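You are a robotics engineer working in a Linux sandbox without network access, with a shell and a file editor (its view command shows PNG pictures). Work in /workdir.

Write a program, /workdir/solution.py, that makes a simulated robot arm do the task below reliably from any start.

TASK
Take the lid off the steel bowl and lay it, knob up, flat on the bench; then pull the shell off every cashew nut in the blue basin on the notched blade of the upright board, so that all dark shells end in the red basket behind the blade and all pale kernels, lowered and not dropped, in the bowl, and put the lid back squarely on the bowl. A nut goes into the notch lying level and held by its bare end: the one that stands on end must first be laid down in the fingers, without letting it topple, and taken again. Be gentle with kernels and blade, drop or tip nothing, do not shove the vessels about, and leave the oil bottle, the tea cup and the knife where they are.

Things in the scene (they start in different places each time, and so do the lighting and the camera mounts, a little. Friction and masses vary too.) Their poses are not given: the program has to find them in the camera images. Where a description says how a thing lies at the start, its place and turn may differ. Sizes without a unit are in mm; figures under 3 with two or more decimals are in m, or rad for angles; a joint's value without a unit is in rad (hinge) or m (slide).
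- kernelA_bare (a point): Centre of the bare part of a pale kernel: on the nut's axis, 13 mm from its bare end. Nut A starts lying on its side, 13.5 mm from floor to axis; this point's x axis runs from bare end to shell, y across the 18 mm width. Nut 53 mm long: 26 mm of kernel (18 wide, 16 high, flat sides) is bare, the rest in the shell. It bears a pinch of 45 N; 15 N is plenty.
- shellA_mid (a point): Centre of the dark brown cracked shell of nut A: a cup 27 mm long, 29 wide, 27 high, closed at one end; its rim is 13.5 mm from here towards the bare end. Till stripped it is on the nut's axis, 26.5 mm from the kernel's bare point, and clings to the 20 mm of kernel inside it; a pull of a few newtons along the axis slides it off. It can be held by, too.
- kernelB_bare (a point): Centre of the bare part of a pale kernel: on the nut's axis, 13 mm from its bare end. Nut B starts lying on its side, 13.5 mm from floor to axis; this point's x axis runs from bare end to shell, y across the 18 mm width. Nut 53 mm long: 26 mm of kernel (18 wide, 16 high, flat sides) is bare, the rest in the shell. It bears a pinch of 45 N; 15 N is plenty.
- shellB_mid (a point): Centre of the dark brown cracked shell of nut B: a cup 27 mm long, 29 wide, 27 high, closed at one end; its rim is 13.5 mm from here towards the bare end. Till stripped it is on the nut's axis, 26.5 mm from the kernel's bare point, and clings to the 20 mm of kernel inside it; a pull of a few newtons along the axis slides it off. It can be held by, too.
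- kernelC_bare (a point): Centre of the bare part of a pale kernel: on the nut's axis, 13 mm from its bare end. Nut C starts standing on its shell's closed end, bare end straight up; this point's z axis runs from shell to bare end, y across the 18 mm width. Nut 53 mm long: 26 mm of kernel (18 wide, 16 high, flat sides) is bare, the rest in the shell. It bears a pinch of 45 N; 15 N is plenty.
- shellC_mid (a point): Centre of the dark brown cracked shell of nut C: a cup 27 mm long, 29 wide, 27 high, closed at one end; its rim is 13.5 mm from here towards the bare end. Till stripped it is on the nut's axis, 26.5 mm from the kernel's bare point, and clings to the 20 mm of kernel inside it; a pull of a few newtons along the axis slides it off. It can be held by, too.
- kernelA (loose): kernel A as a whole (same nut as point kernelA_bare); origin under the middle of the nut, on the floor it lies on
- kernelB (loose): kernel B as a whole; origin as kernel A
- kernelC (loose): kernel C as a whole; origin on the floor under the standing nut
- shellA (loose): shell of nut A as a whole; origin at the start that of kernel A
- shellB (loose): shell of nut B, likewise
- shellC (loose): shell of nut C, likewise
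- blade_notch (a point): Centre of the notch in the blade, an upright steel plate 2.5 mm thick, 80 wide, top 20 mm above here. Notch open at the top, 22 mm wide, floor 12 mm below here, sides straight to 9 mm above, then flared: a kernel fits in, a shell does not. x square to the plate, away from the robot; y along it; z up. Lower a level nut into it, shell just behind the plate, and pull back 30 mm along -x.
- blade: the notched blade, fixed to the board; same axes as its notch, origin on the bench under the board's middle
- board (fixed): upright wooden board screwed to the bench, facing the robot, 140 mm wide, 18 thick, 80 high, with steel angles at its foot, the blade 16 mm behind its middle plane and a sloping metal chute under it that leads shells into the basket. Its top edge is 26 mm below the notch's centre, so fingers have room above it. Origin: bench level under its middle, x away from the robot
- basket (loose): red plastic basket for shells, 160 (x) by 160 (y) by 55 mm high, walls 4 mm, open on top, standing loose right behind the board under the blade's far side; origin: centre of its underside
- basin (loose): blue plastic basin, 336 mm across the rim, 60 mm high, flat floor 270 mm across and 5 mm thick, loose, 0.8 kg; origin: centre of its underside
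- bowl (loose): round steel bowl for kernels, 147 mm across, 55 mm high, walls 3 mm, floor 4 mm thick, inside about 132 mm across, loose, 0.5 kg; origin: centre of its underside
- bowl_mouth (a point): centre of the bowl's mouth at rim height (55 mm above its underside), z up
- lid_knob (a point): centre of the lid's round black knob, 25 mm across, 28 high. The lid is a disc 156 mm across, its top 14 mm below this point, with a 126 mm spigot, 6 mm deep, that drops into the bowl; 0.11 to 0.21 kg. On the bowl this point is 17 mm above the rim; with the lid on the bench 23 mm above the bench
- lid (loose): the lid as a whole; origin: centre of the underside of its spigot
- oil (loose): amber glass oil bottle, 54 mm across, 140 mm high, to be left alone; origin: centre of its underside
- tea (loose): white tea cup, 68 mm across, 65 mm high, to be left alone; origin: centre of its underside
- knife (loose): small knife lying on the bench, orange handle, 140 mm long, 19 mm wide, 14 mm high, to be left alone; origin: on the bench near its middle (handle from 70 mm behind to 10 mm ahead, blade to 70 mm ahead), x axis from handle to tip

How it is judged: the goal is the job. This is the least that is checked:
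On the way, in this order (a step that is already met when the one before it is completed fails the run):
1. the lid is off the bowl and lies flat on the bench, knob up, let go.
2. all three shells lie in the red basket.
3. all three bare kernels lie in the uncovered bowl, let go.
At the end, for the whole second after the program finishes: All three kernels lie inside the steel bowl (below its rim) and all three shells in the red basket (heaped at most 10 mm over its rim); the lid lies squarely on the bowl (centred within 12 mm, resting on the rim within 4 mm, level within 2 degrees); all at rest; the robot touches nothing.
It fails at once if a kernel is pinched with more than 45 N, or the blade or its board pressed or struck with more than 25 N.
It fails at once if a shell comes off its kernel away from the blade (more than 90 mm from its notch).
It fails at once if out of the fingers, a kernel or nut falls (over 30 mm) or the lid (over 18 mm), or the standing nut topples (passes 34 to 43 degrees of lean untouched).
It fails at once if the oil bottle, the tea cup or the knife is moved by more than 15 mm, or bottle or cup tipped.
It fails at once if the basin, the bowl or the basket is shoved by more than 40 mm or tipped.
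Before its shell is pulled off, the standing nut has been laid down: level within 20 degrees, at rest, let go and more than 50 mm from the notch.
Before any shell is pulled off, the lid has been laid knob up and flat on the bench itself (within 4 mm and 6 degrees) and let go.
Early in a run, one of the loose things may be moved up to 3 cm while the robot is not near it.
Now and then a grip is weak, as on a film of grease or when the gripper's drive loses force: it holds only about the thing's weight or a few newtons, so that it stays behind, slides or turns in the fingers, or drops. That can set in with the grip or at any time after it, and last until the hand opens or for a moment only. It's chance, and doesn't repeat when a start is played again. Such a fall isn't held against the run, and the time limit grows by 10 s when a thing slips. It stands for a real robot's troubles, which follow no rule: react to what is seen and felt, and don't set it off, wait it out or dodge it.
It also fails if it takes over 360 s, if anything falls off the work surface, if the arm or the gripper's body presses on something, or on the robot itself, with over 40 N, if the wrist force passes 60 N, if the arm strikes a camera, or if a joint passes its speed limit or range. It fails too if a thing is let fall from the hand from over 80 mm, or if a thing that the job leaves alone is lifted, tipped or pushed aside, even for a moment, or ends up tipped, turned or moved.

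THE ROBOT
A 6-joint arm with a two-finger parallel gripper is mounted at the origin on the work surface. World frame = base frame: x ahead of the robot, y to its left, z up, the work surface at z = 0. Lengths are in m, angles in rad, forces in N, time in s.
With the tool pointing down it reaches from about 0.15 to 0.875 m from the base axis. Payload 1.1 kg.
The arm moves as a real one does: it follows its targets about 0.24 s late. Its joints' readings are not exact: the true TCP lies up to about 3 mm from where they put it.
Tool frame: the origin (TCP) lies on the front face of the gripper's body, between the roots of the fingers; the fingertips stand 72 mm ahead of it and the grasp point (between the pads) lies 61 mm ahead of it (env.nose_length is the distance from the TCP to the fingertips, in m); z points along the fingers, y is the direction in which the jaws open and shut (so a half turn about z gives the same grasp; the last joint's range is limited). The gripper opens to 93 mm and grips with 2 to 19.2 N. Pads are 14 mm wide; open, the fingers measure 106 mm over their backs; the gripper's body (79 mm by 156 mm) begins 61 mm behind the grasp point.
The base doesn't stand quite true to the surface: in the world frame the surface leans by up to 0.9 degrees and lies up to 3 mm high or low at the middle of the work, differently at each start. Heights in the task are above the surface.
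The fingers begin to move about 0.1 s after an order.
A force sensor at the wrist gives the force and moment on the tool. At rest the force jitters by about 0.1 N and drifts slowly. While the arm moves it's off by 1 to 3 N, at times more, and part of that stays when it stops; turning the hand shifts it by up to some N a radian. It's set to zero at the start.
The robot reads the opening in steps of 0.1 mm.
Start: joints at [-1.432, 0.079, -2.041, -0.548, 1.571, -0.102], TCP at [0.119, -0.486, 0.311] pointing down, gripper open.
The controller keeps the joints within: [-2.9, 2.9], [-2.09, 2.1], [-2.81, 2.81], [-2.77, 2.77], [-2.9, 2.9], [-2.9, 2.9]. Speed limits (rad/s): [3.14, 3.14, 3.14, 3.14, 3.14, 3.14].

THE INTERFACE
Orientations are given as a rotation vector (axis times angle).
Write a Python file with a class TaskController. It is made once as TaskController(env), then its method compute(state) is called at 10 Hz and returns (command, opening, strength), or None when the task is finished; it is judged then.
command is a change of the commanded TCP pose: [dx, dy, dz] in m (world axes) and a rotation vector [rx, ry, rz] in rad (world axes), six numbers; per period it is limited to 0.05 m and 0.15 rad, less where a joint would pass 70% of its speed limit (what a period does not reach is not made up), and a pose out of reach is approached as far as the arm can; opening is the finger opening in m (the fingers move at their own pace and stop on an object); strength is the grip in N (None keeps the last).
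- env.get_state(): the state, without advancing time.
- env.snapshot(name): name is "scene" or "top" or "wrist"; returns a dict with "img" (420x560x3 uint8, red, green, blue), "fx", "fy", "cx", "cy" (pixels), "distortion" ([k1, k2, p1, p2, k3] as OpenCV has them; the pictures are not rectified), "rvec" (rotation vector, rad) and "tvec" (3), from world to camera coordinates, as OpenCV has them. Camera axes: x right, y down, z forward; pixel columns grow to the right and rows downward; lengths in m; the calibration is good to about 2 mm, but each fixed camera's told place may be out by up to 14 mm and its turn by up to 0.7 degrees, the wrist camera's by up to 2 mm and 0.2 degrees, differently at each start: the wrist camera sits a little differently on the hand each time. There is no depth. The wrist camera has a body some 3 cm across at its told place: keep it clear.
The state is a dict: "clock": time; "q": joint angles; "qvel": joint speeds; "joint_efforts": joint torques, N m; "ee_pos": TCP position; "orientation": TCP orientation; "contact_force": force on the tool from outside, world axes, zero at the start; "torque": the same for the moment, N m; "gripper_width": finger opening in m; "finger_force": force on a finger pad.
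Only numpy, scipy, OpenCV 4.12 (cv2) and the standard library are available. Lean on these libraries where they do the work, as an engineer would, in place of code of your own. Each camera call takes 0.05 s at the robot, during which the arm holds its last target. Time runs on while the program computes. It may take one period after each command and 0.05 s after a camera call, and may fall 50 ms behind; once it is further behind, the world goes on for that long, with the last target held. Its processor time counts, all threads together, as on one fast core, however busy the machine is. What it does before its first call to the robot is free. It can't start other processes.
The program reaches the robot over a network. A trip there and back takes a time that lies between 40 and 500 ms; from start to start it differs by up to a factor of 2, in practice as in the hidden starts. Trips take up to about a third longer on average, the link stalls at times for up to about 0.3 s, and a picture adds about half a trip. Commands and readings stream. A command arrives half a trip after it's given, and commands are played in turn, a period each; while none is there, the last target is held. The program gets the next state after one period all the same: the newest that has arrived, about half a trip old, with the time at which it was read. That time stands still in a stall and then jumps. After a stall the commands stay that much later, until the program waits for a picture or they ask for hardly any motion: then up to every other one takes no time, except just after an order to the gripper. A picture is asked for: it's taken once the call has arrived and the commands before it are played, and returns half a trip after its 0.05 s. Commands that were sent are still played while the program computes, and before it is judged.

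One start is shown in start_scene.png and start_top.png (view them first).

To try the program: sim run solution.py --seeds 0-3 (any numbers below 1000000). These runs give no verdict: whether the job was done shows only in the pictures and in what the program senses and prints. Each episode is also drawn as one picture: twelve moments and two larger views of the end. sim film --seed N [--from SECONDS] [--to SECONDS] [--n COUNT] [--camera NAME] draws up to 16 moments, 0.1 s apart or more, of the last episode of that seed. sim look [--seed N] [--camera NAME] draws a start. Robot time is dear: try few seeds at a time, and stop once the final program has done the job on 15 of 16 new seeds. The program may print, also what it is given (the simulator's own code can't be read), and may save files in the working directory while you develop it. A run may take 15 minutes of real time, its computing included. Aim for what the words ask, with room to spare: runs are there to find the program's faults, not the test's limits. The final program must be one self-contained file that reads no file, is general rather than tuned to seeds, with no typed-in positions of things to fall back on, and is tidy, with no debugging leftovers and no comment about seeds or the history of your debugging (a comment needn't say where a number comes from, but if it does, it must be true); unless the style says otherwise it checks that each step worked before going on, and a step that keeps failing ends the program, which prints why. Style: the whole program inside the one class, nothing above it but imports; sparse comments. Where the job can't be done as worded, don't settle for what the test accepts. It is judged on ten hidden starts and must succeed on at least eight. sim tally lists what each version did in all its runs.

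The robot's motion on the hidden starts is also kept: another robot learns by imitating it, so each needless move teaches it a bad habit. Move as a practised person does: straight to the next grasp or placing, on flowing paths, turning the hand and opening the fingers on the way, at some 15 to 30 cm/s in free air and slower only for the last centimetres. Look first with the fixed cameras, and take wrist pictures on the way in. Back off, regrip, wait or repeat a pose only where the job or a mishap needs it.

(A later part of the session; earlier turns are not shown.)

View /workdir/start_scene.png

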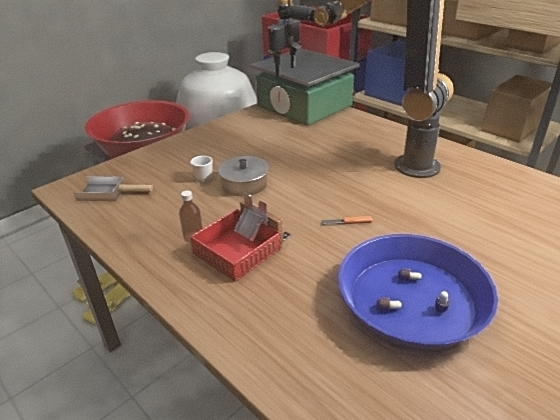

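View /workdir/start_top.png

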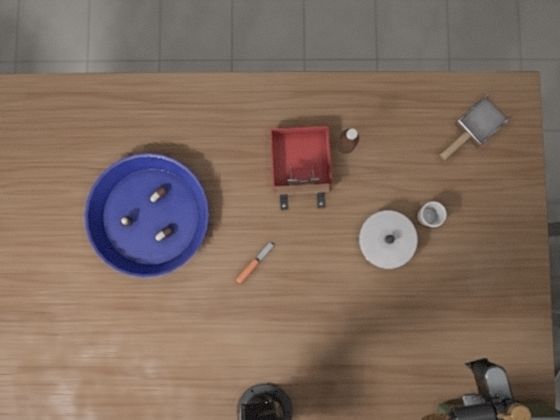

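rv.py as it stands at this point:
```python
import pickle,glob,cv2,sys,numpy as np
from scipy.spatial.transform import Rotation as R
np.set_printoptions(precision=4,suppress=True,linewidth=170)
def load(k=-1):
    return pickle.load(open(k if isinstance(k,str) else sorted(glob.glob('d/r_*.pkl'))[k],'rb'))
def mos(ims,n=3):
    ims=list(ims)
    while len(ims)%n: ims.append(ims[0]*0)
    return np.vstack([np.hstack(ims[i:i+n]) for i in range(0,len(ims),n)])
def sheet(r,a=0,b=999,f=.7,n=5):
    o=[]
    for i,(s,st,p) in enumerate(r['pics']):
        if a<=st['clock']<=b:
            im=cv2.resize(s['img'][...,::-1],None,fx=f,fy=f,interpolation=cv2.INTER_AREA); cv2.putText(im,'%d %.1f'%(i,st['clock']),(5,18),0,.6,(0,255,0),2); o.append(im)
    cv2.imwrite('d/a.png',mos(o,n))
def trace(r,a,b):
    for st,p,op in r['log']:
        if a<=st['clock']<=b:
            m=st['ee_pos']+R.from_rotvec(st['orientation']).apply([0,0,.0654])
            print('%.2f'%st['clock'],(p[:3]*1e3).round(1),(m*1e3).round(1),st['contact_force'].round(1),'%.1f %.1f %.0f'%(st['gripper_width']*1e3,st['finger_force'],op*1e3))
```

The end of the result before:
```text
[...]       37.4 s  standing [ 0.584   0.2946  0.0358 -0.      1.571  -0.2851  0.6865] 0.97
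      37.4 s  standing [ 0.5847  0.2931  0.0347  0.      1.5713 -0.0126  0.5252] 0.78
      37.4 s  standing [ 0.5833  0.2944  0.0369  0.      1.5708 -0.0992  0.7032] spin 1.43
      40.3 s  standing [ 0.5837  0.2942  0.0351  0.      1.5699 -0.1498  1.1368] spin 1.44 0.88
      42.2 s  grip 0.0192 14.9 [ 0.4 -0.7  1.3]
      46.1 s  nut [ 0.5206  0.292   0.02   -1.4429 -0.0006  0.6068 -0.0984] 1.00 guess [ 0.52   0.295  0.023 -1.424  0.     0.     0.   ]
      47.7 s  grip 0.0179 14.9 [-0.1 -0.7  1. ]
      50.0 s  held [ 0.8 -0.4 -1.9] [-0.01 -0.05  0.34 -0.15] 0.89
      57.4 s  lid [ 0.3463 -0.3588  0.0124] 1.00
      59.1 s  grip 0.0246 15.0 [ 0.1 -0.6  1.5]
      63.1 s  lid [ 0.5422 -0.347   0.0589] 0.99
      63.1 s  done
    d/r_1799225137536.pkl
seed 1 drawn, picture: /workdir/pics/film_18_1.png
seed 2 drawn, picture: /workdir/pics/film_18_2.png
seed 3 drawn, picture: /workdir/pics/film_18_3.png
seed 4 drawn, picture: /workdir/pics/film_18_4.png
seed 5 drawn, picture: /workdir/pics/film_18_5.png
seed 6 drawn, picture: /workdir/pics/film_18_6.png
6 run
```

```bash
cd /workdir; cat >> rv.py <<'E'
def events(r,th=4):
    F=np.array([l[0]['contact_force'] for l in r['log']]); t=np.array([l[0]['clock'] for l in r['log']]); last=-9
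    for i in range(12,len(F)):
        d=F[i]-np.median(F[i-12:i],0)
        if np.abs(d).max()>th and t[i]-last>1.5:
            j=i+np.abs(F[i:i+12]-np.median(F[i-12:i],0)).max(1).argmax(); print('  force %.1f'%t[i],(F[j]-np.median(F[i-12:i],0)).round(1),r['log'][i][1].round(3)); last=t[i]
E
python3 -c "
from rv import *
for f in ['83124','84968','86016','85703']+['148991','137536']:
    r=load(glob.glob('d/r_*%s.pkl'%f)[0]); print(f); events(r,5)
r=load('d/r_1799225083124.pkl'); trace(r,6.4,8.4)
r=load('d/r_1799225148991.pkl'); trace(r,44.4,49); sheet(r,40,68)
r=load('d/r_1799225085703.pkl'); trace(r,28.3,29.6)
"; sim film --seed 5 --from 44 --to 50 --n 12 --camera wrist
```

```text
83124
  force 6.9 [-3.4  4.3 25.4] [ 0.312 -0.299  0.02  -0.764  0.   ]
  force 8.4 [  2.9  -3.3 -24.6] [ 0.328 -0.279  0.11  -0.703  0.   ]
  force 61.2 [-0.7  1.1  6.1] [ 0.314 -0.302  0.041 -0.764  0.   ]
  force 63.7 [-1.2  0.9  8.2] [ 0.519 -0.318  0.069 -0.549  0.   ]
84968
  force 7.6 [-1.4  1.1  8.7] [ 0.375 -0.266  0.016 -0.617  0.   ]
  force 59.1 [-1.2  0.7  5.4] [ 0.375 -0.267  0.048 -0.617  0.   ]
  force 61.6 [-2.   0.3  7.4] [ 0.562 -0.263  0.065 -0.437  0.   ]
86016
  force 4.6 [-1.1  0.7  5.6] [ 0.463 -0.274  0.091 -0.555  0.   ]
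  force 29.9 [ 0.2 -0.2  9.2] [ 0.561 -0.029  0.104  0.056  0.   ]
  force 33.4 [-4.4  2.3 20.4] [ 0.454 -0.295  0.008 -0.53   0.   ]
  force 55.3 [-1.2  1.1  6.7] [ 0.267 -0.29   0.029 -0.827  0.   ]
  force 57.8 [-1.6  0.9  8.5] [ 0.467 -0.273  0.063 -0.53   0.   ]
85703
  force 4.6 [-0.9  0.4  5.5] [ 0.49  -0.315  0.1   -0.574  0.   ]
  force 6.8 [-2.6  4.9 22.6] [ 0.285 -0.314  0.023 -0.834  0.   ]
  force 8.3 [  0.3  -4.4 -11.4] [ 0.313 -0.274  0.121 -0.699  0.   ]
  force 60.2 [-1.1  1.4  6. ] [ 0.286 -0.317  0.031 -0.834  0.   ]
  force 62.8 [-2.4  0.9  8.5] [ 0.494 -0.315  0.072 -0.567  0.   ]
148991
  force 4.9 [-0.8  0.3  5.4] [ 0.454 -0.329  0.095 -0.629  0.   ]
  force 7.0 [-1.5  2.  12.3] [ 0.267 -0.329  0.015 -0.889  0.   ]
  force 8.5 [-0.3 -0.5 -6.1] [ 0.294 -0.291  0.113 -0.784  0.   ]
  force 39.1 [-1.1  0.2  5.3] [ 0.455 -0.35   0.008 -0.612  0.   ]
  force 48.1 [1.6 0.7 5.9] [ 0.516  0.262  0.023 -0.987 -0.873]
  force 69.1 [-1.1  1.5  6.1] [ 0.267 -0.331  0.034 -0.889  0.   ]
  force 71.6 [-1.7  0.2  8.5] [ 0.469 -0.329  0.064 -0.612  0.   ]
137536
  force 6.8 [-2.   2.6 15.7] [ 0.345 -0.356  0.021 -0.801  0.   ]
  force 61.8 [-1.4  0.6  7. ] [ 0.542 -0.345  0.07  -0.568  0.   ]
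6.45 [ 312.  -299.    19.6] [ 317.2 -301.3   68. ] [ 2.1  1.8 -2. ] 24.6 15.0 0
6.49 [ 312.  -299.    19.6] [ 315.9 -301.    61.3] [ 1.5  1.3 -2.2] 24.6 15.0 0
6.64 [ 312.  -299.    19.6] [ 313.2 -300.    41.1] [ 0.9  1.3 -1.4] 24.6 15.0 0
6.75 [ 312.  -299.    19.6] [ 312.6 -299.8   32.4] [ 1.8  1.8 -0.8] 24.6 15.0 0
6.83 [ 312.  -299.    19.6] [ 312.4 -299.7   27.9] [ 1.2  2.3 -2.6] 24.6 15.0 0
6.93 [ 312.  -299.    19.6] [ 312.8 -300.1   24.8] [-0.8  4.  13.3] 24.7 15.0 0
7.03 [ 312.  -299.    19.6] [ 313.6 -301.1   24.8] [-1.4  5.5 19.3] 24.7 15.0 0
7.14 [ 312.  -299.    19.6] [ 314.1 -301.7   24.8] [-1.7  6.3 22. ] 24.7 15.0 0
7.23 [ 312.  -299.    19.6] [ 314.3 -302.    24.7] [-1.9  6.  22.7] 24.7 15.0 0
7.34 [ 312.  -299.    19.6] [ 314.4 -302.1   24.7] [-2.1  6.3 23.5] 24.7 15.0 0
7.44 [ 312.  -299.    19.6] [ 314.4 -302.1   24.7] [-2.1  6.3 23.8] 24.7 15.0 0
7.55 [ 312.  -299.    19.6] [ 314.5 -302.2   24.7] [-2.1  6.3 23.8] 24.7 15.0 52
7.64 [ 312.  -299.    19.6] [ 314.5 -302.2   24.7] [-2.2  6.4 24. ] 24.7 15.0 52
7.74 [ 312.  -299.    19.6] [ 314.5 -302.1   24.7] [-2.2  6.5 24.1] 24.7 15.0 52
7.85 [ 312.  -299.    19.6] [ 314.5 -302.1   24.7] [-2.3  6.6 24.1] 24.7 15.0 52
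7.92 [ 312.  -299.    23.8] [ 313.2 -300.6   22.7] [1.4 1.1 0.4] 31.1 0.0 52
8.05 [ 312.  -299.    36.5] [ 312.4 -299.7   20.8] [ 1.3  2.2 -0.2] 50.0 0.0 52
8.15 [ 312.  -299.    57.6] [ 312.3 -299.5   20.4] [1.6 1.7 0.3] 51.8 0.0 52
8.25 [ 313.2 -297.5   80.2] [ 312.2 -299.4   20.2] [1.3 1.9 0.2] 51.9 0.0 52
8.35 [ 318.4 -291.2   97. ] [ 311.6 -298.8   20. ] [ 1.2  2.  -0.3] 52.0 0.0 52
44.50 [452.  313.2  50.7] [453.7 313.4  53.9] [ 1.7 -1.7  0.3] 42.0 0.0 0
44.58 [452.  313.2  50.7] [453.  313.   52.8] [ 2.  -1.9  0.7] 42.0 0.0 0
44.68 [452.  313.2  50.7] [452.6 312.8  52.2] [ 2.3 -1.9  0.5] 25.8 0.0 0
44.80 [452.  313.2  50.7] [452.5 312.7  52. ] [ 1.9 -1.7  2.1] 18.0 14.9 0
44.90 [452.  313.2  55. ] [452.5 312.6  51.8] [ 2.2 -1.9  1.3] 17.9 8.4 0
45.00 [452.1 313.1  65.8] [452.2 312.5  51.6] [ 2.  -2.   0.2] 18.0 0.5 0
45.08 [452.9 312.5  71.7] [452.1 312.5  51.6] [ 2.1 -1.7  0.5] 18.0 0.4 0
45.19 [454.8 311.   72.1] [452.1 312.5  51.5] [ 1.9 -1.9  0.5] 18.0 0.4 0
45.30 [457.6 308.7  71.4] [451.5 312.1  52.1] [ 2.1 -2.  -0.2] 18.0 0.4 0
45.40 [461.1 305.9  70.6] [451.  312.   56.7] [ 3.  -2.   0.5] 18.0 0.4 0
45.48 [464.6 303.1  69.8] [451.9 313.1  63. ] [ 4.2 -1.1  1.3] 18.0 0.4 0
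45.59 [468.1 300.3  69. ] [453.3 312.9  68.6] [ 2.1 -1.2 -0.2] 17.5 0.3 0
45.70 [471.6 297.6  68.3] [455.4 311.3  70.6] [ 1.8 -3.2 -0.3] 2.9 0.0 0
45.79 [475.1 294.8  67.5] [457.9 309.4  70.7] [ 1.7 -1.5 -0.7] 0.5 0.0 0
45.88 [478.6 292.   66.7] [460.9 307.1  70.4] [ 2.8 -3.   2.6] 0.5 0.0 0
46.00 [482.1 289.2  65.9] [465.1 304.   69.5] [ 1.4 -2.7 -0.3] 0.5 0.0 0
46.08 [485.6 286.4  65.1] [468.2 301.7  68.9] [ 0.4 -1.2  2. ] 0.5 0.0 0
46.17 [489.  283.6  64.3] [471.5 299.3  68.1] [ 0.4 -1.7  0.4] 0.5 0.0 0
46.30 [492.5 280.8  63.5] [475.9 295.8  67.1] [-0.4 -3.3  0.2] 0.5 0.0 0
46.40 [496.  278.   62.7] [479.8 292.3  66.8] [-2.3 -2.1  1.5] 0.5 0.0 0
46.50 [499.5 275.2  61.9] [483.9 289.3  67.3] [-1.6 -1.7  0.7] 0.5 0.0 0
46.57 [503.  272.4  61.1] [486.2 287.3  67.1] [-1.2 -1.   0.5] 0.5 0.0 0
46.69 [506.5 269.6  60.4] [490.3 283.7  66.1] [-2.7 -2.3  0.2] 0.5 0.0 0
46.80 [510.  266.8  59.6] [493.8 280.5  65.3] [-2.2 -0.7  0.2] 0.5 0.0 0
46.88 [513.2 264.2  58.8] [496.3 278.2  64.7] [-2.4 -0.6 -1.7] 0.5 0.0 0
46.97 [515.3 262.6  55.6] [498.6 275.1  63.4] [-3.1 -0.5 -2.5] 0.5 0.0 0
47.08 [516.1 261.9  48.7] [501.9 271.6  62.2] [-3.7  0.4 -1.8] 0.5 0.0 0
47.18 [516.2 261.9  37.8] [505.5 268.3  61.3] [-3.4 -0.4 -4.1] 0.5 0.0 0
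47.28 [516.2 261.9  30.2] [508.6 265.5  60.2] [-3.9  2.  -3.4] 0.5 0.0 0
47.40 [516.2 261.9  26.2] [511.9 263.3  58.7] [-1.7  3.  -4.1] 0.5 0.0 0
47.47 [516.2 261.9  23.2] [513.5 262.5  57. ] [-1.1  2.6 -2.9] 0.5 0.0 0
47.54 [516.2 261.9  23.2] [514.8 262.   54. ] [-3.   2.  -2.9] 0.5 0.0 0
47.67 [516.2 261.9  23.2] [515.9 261.5  45.8] [-3.1  0.9 -4.3] 0.5 0.0 0
47.78 [516.2 261.9  23.2] [516.  261.   36.8] [-1.5  1.4 -4.2] 0.5 0.0 42
47.90 [516.2 261.9  23.2] [516.1 260.9  30.3] [-2.4  2.3 -3.7] 0.5 0.0 42
48.00 [516.2 261.9  23.2] [516.2 261.   27.1] [-2.6  2.  -1.4] 0.5 0.9 42
48.08 [516.2 261.9  23.2] [517.  261.4  27.1] [-2.8  1.8  2.1] 0.5 2.1 42
48.20 [516.2 261.9  27.1] [517.7 261.9  27. ] [-1.7  2.1  0.1] 16.6 1.3 42
48.26 [516.2 261.9  35.1] [517.6 261.8  26.5] [-1.4  2.4  1.4] 32.1 1.8 42
48.37 [516.1 262.   39.5] [517.5 261.7  26.1] [-1.1  2.2  2.7] 41.0 2.4 42
48.50 [516.  262.1  41.9] [517.5 261.7  26.1] [-1.2  2.4  2.8] 42.0 2.4 42
48.60 [515.9 262.3  45.1] [517.3 261.7  26.1] [-1.5  2.3  1. ] 42.0 1.7 42
48.69 [515.7 262.6  48.5] [515.9 261.4  26.9] [-1.8  2.  -3.7] 42.0 0.0 42
48.77 [515.6 262.8  51.9] [515.2 261.9  30.5] [-2.2  1.2 -4.6] 42.0 0.0 42
48.88 [515.4 263.   55.3] [515.3 262.4  35.7] [-3.2  1.8 -3.8] 42.0 0.0 42
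48.98 [515.3 263.2  58.6] [515.1 262.3  38.7] [-3.   1.3 -3.7] 42.0 0.0 42
28.31 [510.3 370.4  20.6] [510.2 369.5  28.4] [1.1 3.2 0.4] 42.0 0.0 0
28.39 [510.3 370.4  20.6] [510.3 369.6  25.2] [1.  3.9 0.2] 42.0 0.0 0
28.51 [510.3 370.4  20.6] [510.5 369.8  23.2] [ 0.5  4.  -0.3] 40.8 0.0 0
28.62 [510.3 370.4  20.6] [510.6 369.8  22.5] [-0.1  5.   0.8] 19.4 13.5 0
28.71 [510.3 370.4  25. ] [510.7 369.9  22.4] [0.5 3.8 1.3] 19.4 13.4 0
28.81 [510.3 370.4  38.1] [510.7 369.9  22.2] [0.6 4.  1.3] 19.4 13.4 0
28.92 [510.3 370.4  58.7] [510.7 369.9  22.1] [0.6 4.  1.8] 19.4 13.4 0
29.02 [510.5 368.5  77.3] [510.7 369.9  22.1] [0.7 3.9 1.8] 19.4 13.4 0
29.11 [510.9 363.4  90.6] [510.2 369.6  22.5] [ 0.8  4.3 -0.8] 19.4 13.4 0
29.23 [511.6 354.2  99.7] [510.1 369.6  30.7] [-0.3  3.4 -1.1] 19.4 13.4 0
29.31 [512.6 342.5 103.8] [510.5 369.8  42.5] [0.6 1.9 0.1] 19.4 13.4 0
29.41 [513.5 330.7 107.3] [510.7 369.9  59.4] [1.8 4.7 0.9] 19.4 13.4 0
29.52 [514.4 318.9 110.7] [510.9 367.5  76.4] [ 1.5  3.7 -0.4] 19.4 13.4 0
picture: /workdir/pics/part_0_5.png
```

View /workdir/pics/part_0_5.png

```bash
cd /workdir; python3 -c "
from rv import *
r=load('d/r_1799225086016.pkl'); trace(r,25.5,34.2); sheet(r,24,45)
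r=load('d/r_1799225085703.pkl');  trace(r,32.5,35)
print([ (round(l[0]['clock'],1),l[0]['finger_force']) for l in r['log'] if 0.3<l[0]['finger_force']<14.5][::4])
" | cut -c1-400
```

View /workdir/d/a.png

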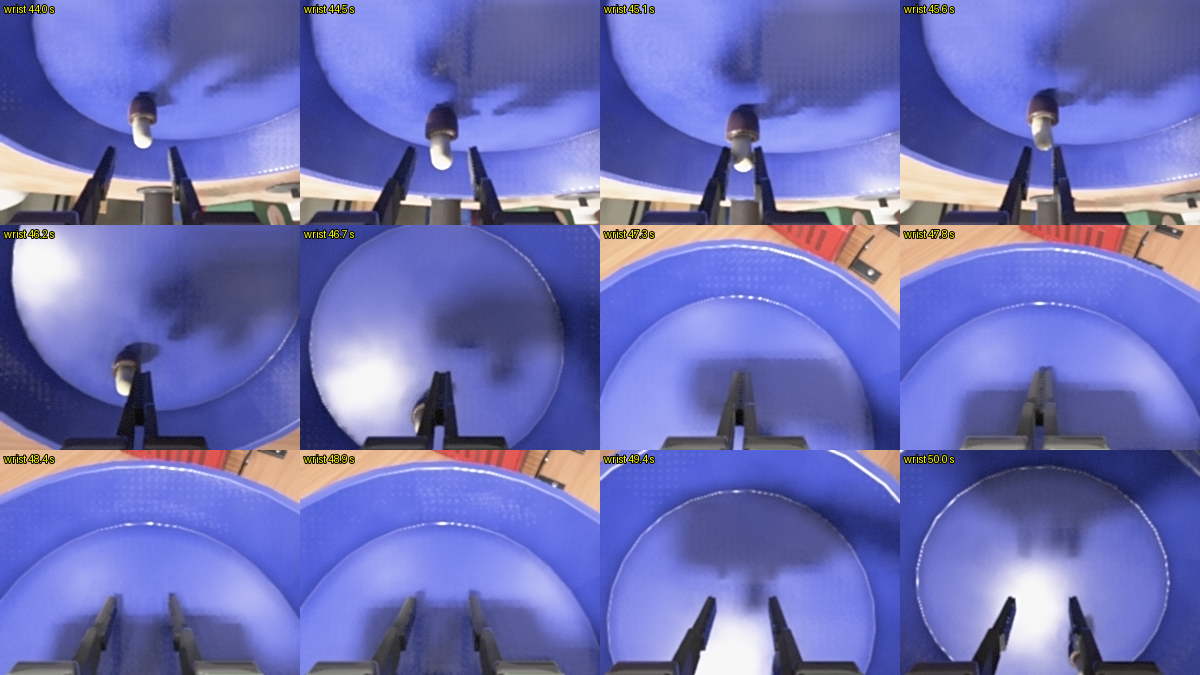

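```text
25.56 [448.7 182.9  14.6] [448.6 182.2  18.2] [ 0.7 -0.3 -0.1] 42.0 0.0 0
25.65 [448.7 182.9  14.6] [448.8 182.3  16.9] [ 0.6 -0.6  0. ] 40.8 0.0 0
25.76 [448.7 182.9  14.6] [448.9 182.4  16.2] [ 0.4 -0.1  0.1] 17.9 16.4 0
25.86 [448.7 182.9  19. ] [449.1 182.4  16. ] [ 0.1 -0.8  1.2] 17.9 14.9 0
25.97 [448.7 182.9  31.9] [449.1 182.4  15.8] [ 0.7 -0.5 -0.3] 17.9 11.2 0
26.06 [448.7 182.9  52.5] [448.9 182.3  15.5] [ 0.5 -0.5 -0.3] 18.0 2.6 0
26.17 [449.9 181.4  71.7] [448.9 182.3  15.5] [ 0.7 -0.4  0.2] 18.0 2.5 0
26.25 [453.4 177.   86.5] [448.4 182.2  16.4] [ 0.5 -0.5 -0.5] 18.0 2.5 0
26.36 [459.7 169.2  97.6] [448.8 182.3  24.2] [ 1.4 -0.8 -1.7] 18.0 2.5 0
26.45 [467.4 159.6 104.2] [449.2 182.4  36.3] [ 1.5 -0.1 -1.2] 17.4 15.0 0
26.56 [475.2 149.8 110.4] [449.4 182.2  53.6] [-1.5 -0.5  0.3] 17.4 15.0 0
26.64 [483.  140.  116.5] [450.8 180.5  67. ] [-0.1 -0.3 -0.2] 17.4 15.0 0
26.76 [490.8 130.2 122.6] [455.4 175.3  83.4] [ 1.2 -0.2 -0.9] 17.4 15.0 0
26.87 [498.6 120.5 128.7] [461.5 167.5  94.8] [ 0.2  0.  -0.5] 17.4 15.0 0
26.97 [506.4 110.7 134.8] [468.2 158.9 102.9] [-0.2 -0.3 -1.1] 17.4 15.0 0
27.06 [514.2 100.9 140.8] [474.8 150.5 109.3] [ 0.8 -0.9 -1.1] 17.4 15.0 0
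27.16 [522.1  91.1 145.7] [482.2 141.2 115.8] [-0.8 -0.3 -0.3] 17.4 15.0 0
27.26 [530.   81.1 149.2] [489.6 131.8 121.8] [-1.7  2.  -2.6] 17.4 15.0 0
27.37 [538.   71.1 151.3] [497.9 121.5 128.4] [0.1 0.7 0.6] 17.4 15.0 0
27.47 [546.   61.1 152. ] [505.6 111.9 134.4] [ 1.2  0.1 -2.1] 17.4 15.0 0
27.54 [554.   51.1 152. ] [511.5 104.6 138.6] [ 0.  -0.3 -3.4] 17.4 15.0 0
27.66 [562.  41. 152.] [520.8  93.2 144.8] [-0.4 -1.  -0. ] 17.4 15.0 0
27.77 [570.   31.1 152. ] [529.6  82.5 149.6] [-2.3 -2.   0.3] 17.4 15.0 0
27.87 [576.3  23.2 152. ] [537.6  72.5 151.8] [-0.9  1.  -1.2] 17.4 15.0 0
27.93 [580.1  18.4 152. ] [542.9  65.8 152.7] [ 2.2  1.7 -2.7] 17.4 15.0 0
28.05 [581.4  16.9 152. ] [552.2  54.2 153.4] [-1.   0.  -0.2] 17.4 15.0 0
28.16 [581.6  12.4 151.6] [560.7  43.5 153.7] [ 1.1 -0.6 -2.4] 17.4 15.0 0
28.57 [582.3  -0.3 150.4] [579.4  19.5 153.6] [-1.   0.4 -1. ] 17.4 15.0 0
28.68 [583.1 -15.1 149. ] [580.5  18.1 153.4] [-1.6  0.4 -0.7] 17.4 15.0 0
28.78 [583.7 -25.1 143.4] [581.   16.9 153.1] [-1.4  0.5  0.2] 17.4 15.0 0
28.90 [583.8 -27.8 135.6] [581.4  12.8 152.5] [-1.3  1.2 -0.6] 17.4 15.0 0
28.99 [583.8 -28.  129.5] [581.8   5.4 151.6] [-0.9 -0.1 -0.6] 17.4 15.0 0
29.08 [583.8 -28.  123.5] [582.7  -4.6 150.4] [-1.3 -0.7 -0.2] 17.4 15.0 0
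29.20 [583.8 -28.  117.6] [583.7 -16.6 146.5] [-2.1 -0.6 -1.4] 17.4 15.0 0
29.27 [583.8 -28.  111.6] [584.4 -21.3 143.3] [-1.1 -0.2  0.6] 17.4 15.0 0
29.40 [583.8 -28.  105.8] [584.5 -26.1 135.2] [-1.7  0.4  0.6] 17.4 15.0 0
29.48 [581.  -28.1 104.4] [584.3 -27.2 129.9] [-1.4  0.7 -0.3] 17.4 15.0 0
29.59 [576.1 -28.4 104.4] [584.2 -27.9 123.4] [-1.6 -0.1 -0.5] 17.4 15.0 0
29.68 [571.1 -28.7 104.4] [584.1 -28.1 117.9] [-1.1  0.5 -1.3] 17.4 15.0 0
29.79 [566.1 -29.  104.4] [583.8 -28.4 112.1] [-2.2  0.6  2.9] 17.4 15.0 0
29.90 [561.2 -29.2 104.4] [584.2 -28.7 111. ] [-1.2  0.2  8.8] 17.4 15.0 0
29.98 [556.2 -29.5 104.4] [582.5 -28.9 109.6] [-0.2 -0.5  7.3] 17.5 15.0 0
30.08 [550.3 -29.9 106.8] [577.9 -29.2 107.6] [2.1 0.8 5.8] 17.6 15.0 0
30.20 [545.6 -30.1 117.5] [573.  -29.5 107.3] [ 1.6 -0.5  4.9] 17.6 15.0 0
30.30 [540.6 -30.4 129.8] [567.4 -29.7 106.4] [ 0.4 -0.9  3.5] 17.6 15.0 0
30.39 [538.9 -30.5 133.9] [561.  -29.9 105.2] [ 0.2 -0.9  2.7] 17.6 15.0 0
30.49 [537.3 -35.9 133.4] [554.2 -30.1 106. ] [-1.4 -0.2 -1.6] 17.6 15.0 0
30.59 [534.7 -44.6 132.7] [548.4 -30.3 111.3] [-1.1 -1.4 -0.2] 17.6 15.0 0
30.67 [529.6 -61.8 131.4] [545.6 -30.6 118.5] [-1.  -0.7  0.5] 17.6 15.0 0
30.78 [523.1 -83.9 129.6] [542.4 -31.3 127.7] [-1.1  0.2  0.9] 17.6 15.0 0
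30.89 [ 516.3 -106.6  127.8] [539.7 -34.3 131.5] [-0.4 -0.2 -0.1] 17.6 15.0 0
31.00 [ 509.6 -129.3  126. ] [536.6 -41.3 132.3] [-0.6  1.1 -0.2] 17.6 15.0 0
31.10 [ 502.9 -151.9  124.1] [532.6 -53.4 131.7] [-0.5 -0.  -0.2] 17.6 15.0 0
31.20 [ 496.2 -174.6  122.3] [527.7 -70.5 130.7] [-2.4  2.   0.7] 17.6 15.0 0
31.30 [ 489.5 -197.3  120.5] [521.9 -90.5 129.3] [-0.2  0.9  0.1] 17.6 15.0 0
31.40 [ 482.7 -220.   118.7] [ 515.7 -111.9  127.7] [-1.5  1.1 -0.1] 17.6 15.0 0
31.50 [ 476.2 -242.1  116.9] [ 509.3 -134.1  126.9] [-1.2  2.5 -0. ] 17.6 15.0 0
31.58 [ 471.1 -259.2  115.6] [ 504.  -152.8  126.1] [-0.5 -0.9  1. ] 17.6 15.0 0
31.70 [ 468.5 -268.   114.9] [ 496.  -177.9  123.8] [-0.5  0.7  0.5] 17.6 15.0 0
31.80 [ 466.9 -273.4  114.4] [ 489.  -198.7  121.4] [-2.2  0.8 -0.9] 17.6 15.0 0
31.88 [ 465.9 -275.   110.9] [ 484.2 -214.7  120.2] [-1.2  1.2 -2.8] 17.6 15.0 0
32.29 [ 463.  -280.   100.2] [ 468.2 -268.8  115.6] [-0.2  0.3 -0.2] 17.6 15.0 0
32.39 [ 458.4 -287.9   82.2] [ 467.6 -271.4  115.3] [-1.3 -0.3 -0.7] 17.6 15.0 0
32.49 [ 455.  -293.8   59.8] [ 467.3 -272.8  115. ] [-0.7 -0.4 -0.3] 17.6 15.0 0
32.57 [ 454.3 -295.    39.9] [ 467.1 -274.   113.8] [-0.4 -0.1 -0.3] 17.6 15.0 0
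32.66 [ 454.3 -295.    23.4] [ 466.6 -277.2  110. ] [-0.1  0.3  0.7] 17.6 15.0 0
32.77 [ 454.3 -295.    14.7] [ 463.8 -282.5   98.6] [-0.8  1.1  0.7] 17.6 15.0 0
32.87 [ 454.3 -295.    10.8] [ 460.6 -288.2   82.5] [-2.4  0.1 -0.6] 17.6 15.0 0
32.99 [ 454.3 -295.     7.9] [ 457.6 -293.1   59.2] [-2.1 -2.  -0.9] 17.6 15.0 0
33.07 [ 454.3 -295.     7.9] [ 456.4 -294.5   45.8] [-0.8 -0.4 -0.1] 17.6 15.0 0
33.18 [ 454.3 -295.     7.9] [ 455.1 -295.3   28.9] [-1.9 -0.1 -1.2] 17.6 15.0 0
33.27 [ 454.3 -295.     7.9] [ 454.4 -295.2   20.1] [-0.9 -0.3 -0. ] 17.6 15.0 30
33.39 [ 454.3 -295.     7.9] [ 455.8 -296.6   15.8] [-3.3  1.2 14.6] 17.6 15.0 30
33.49 [ 454.3 -295.     7.9] [ 457.3 -297.9   15.4] [-5.3  2.2 20.1] 17.6 15.0 30
33.58 [ 454.3 -295.    12.5] [ 457.  -297.6   13.7] [-1.  -0.4 -0.6] 19.8 0.0 30
33.69 [ 454.3 -295.    25.7] [ 454.9 -296.     9.7] [-0.5  1.1 -0.6] 28.9 0.0 30
33.79 [ 454.3 -295.    47.9] [ 454.6 -295.7    8.8] [-0.8  0.3 -0.3] 29.9 0.0 30
33.88 [ 454.3 -295.    70.1] [ 454.5 -295.7    8.7] [-0.9  0.4 -0.3] 30.0 0.0 30
33.99 [ 454.3 -295.    83.4] [ 453.8 -295.1   10.2] [-0.6 -0.1 -0.7] 30.0 0.0 30
34.09 [ 454.3 -295.    87.9] [ 453.7 -295.1   18.3] [-0.2 -0.4 -1.4] 30.0 0.0 30
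34.19 [ 454.8 -291.    89.5] [ 454.3 -295.7   32.7] [ 0.3 -0.8 -0.4] 30.0 0.0 42
32.62 [540.5  12.6 154.4] [537.7  32.8 157.7] [ 3.5 -1.2  0.3] 19.4 13.4 0
32.72 [543.  -2. 153.] [537.6  31.2 157.6] [ 4.3 -0.7 -0.1] 19.4 13.4 0
32.82 [544.8 -11.8 147.5] [537.7  29.8 157.6] [ 3.8 -0.5  0.2] 19.4 13.4 0
32.91 [545.2 -14.6 139.7] [538.   27.  157.6] [ 3.6 -1.2 -0.5] 19.4 13.4 0
33.02 [545.3 -14.8 133.6] [538.9  18.4 156.2] [ 3.4 -1.  -0.7] 19.4 13.4 0
33.12 [545.3 -14.8 127.6] [541.1   7.9 154.8] [ 4.3  0.  -1.3] 19.4 13.4 0
33.23 [545.3 -14.8 121.6] [543.1  -1.9 151.8] [ 3.9 -1.4 -0.6] 19.4 13.4 0
33.33 [545.3 -14.8 115.7] [544.4  -8.7 146.6] [ 4.9 -1.1  0.4] 19.4 13.4 0
33.43 [545.3 -14.8 109.8] [545.8 -12.6 140.8] [ 4.7 -1.4 -0.4] 19.4 13.4 0
33.53 [542.5 -15.2 108.4] [545.8 -14.  134.5] [ 3.5 -0.3 -0.9] 19.4 13.4 0
33.62 [537.6 -16.1 108.4] [545.7 -14.6 129.4] [ 3.1 -0.6 -0.1] 19.4 13.4 0
33.73 [532.7 -17.  108.4] [545.6 -15.  122.4] [ 4.3 -0.9  0.3] 19.4 13.4 0
33.83 [527.8 -17.8 108.4] [545.2 -15.1 117.1] [ 4.5  0.1 -0.8] 19.4 13.4 0
33.84 [522.9 -18.7 108.4] [545.1 -15.2 116.2] [ 5.1  0.  -0.7] 19.4 13.4 0
33.84 [518.  -19.5 108.4] [545.1 -15.2 116.2] [ 5.1  0.  -0.7] 19.4 13.4 0
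34.09 [512.2 -20.5 110.8] [538.8 -16.6 109.7] [ 6.4 -1.6 -1.2] 19.0 13.2 0
34.22 [507.5 -21.4 121.5] [535.2 -17.3 109.2] [ 6.6 -1.9 -0.1] 18.8 13.5 0
34.31 [502.6 -22.2 133.8] [533.2 -17.8 109.4] [ 5.6 -2.4  0.3] 18.8 13.8 0
34.43 [500.9 -22.5 137.9] [528.6 -18.5 109.4] [ 5.3 -1.  -1.2] 18.5 14.0 0
34.50 [500.8 -28.4 137.6] [525.7 -18.9 109.3] [ 6.5 -2.8  0.1] 18.4 13.9 0
34.63 [500.6 -36.9 137.2] [518.6 -20.  109.7] [ 4.7 -1.3  0.3] 18.0 14.7 0
34.73 [500.2 -54.  136.4] [513.5 -20.6 113.6] [ 3.5 -0.7 -0.8] 17.9 14.7 0
34.82 [499.7 -76.5 135.2] [509.8 -21.3 120.2] [ 2.5  0.7 -1.6] 17.9 14.9 0
34.93 [499.2 -99.5 134.1] [505.9 -22.4 130.3] [ 3.7 -1.1  0.2] 17.9 15.0 0
[(28.6, 13.494658676289717), (29.0, 13.43733516342354), (29.4, 13.431418700085942), (29.8, 13.432019443255285), (30.2, 13.432654082137105), (30.6, 13.433208617479977), (31.0, 13.432772485134592), (31.4, 13.43289190439691), (31.8, 13.432209991888158), (32.2, 13.431407486875742), (32.9, 13.436458157943889), (33.3, 13.430935181563655), (33.7, 13.432917411780636), (34.1, 13.237937484989626), (34.5, 13
```

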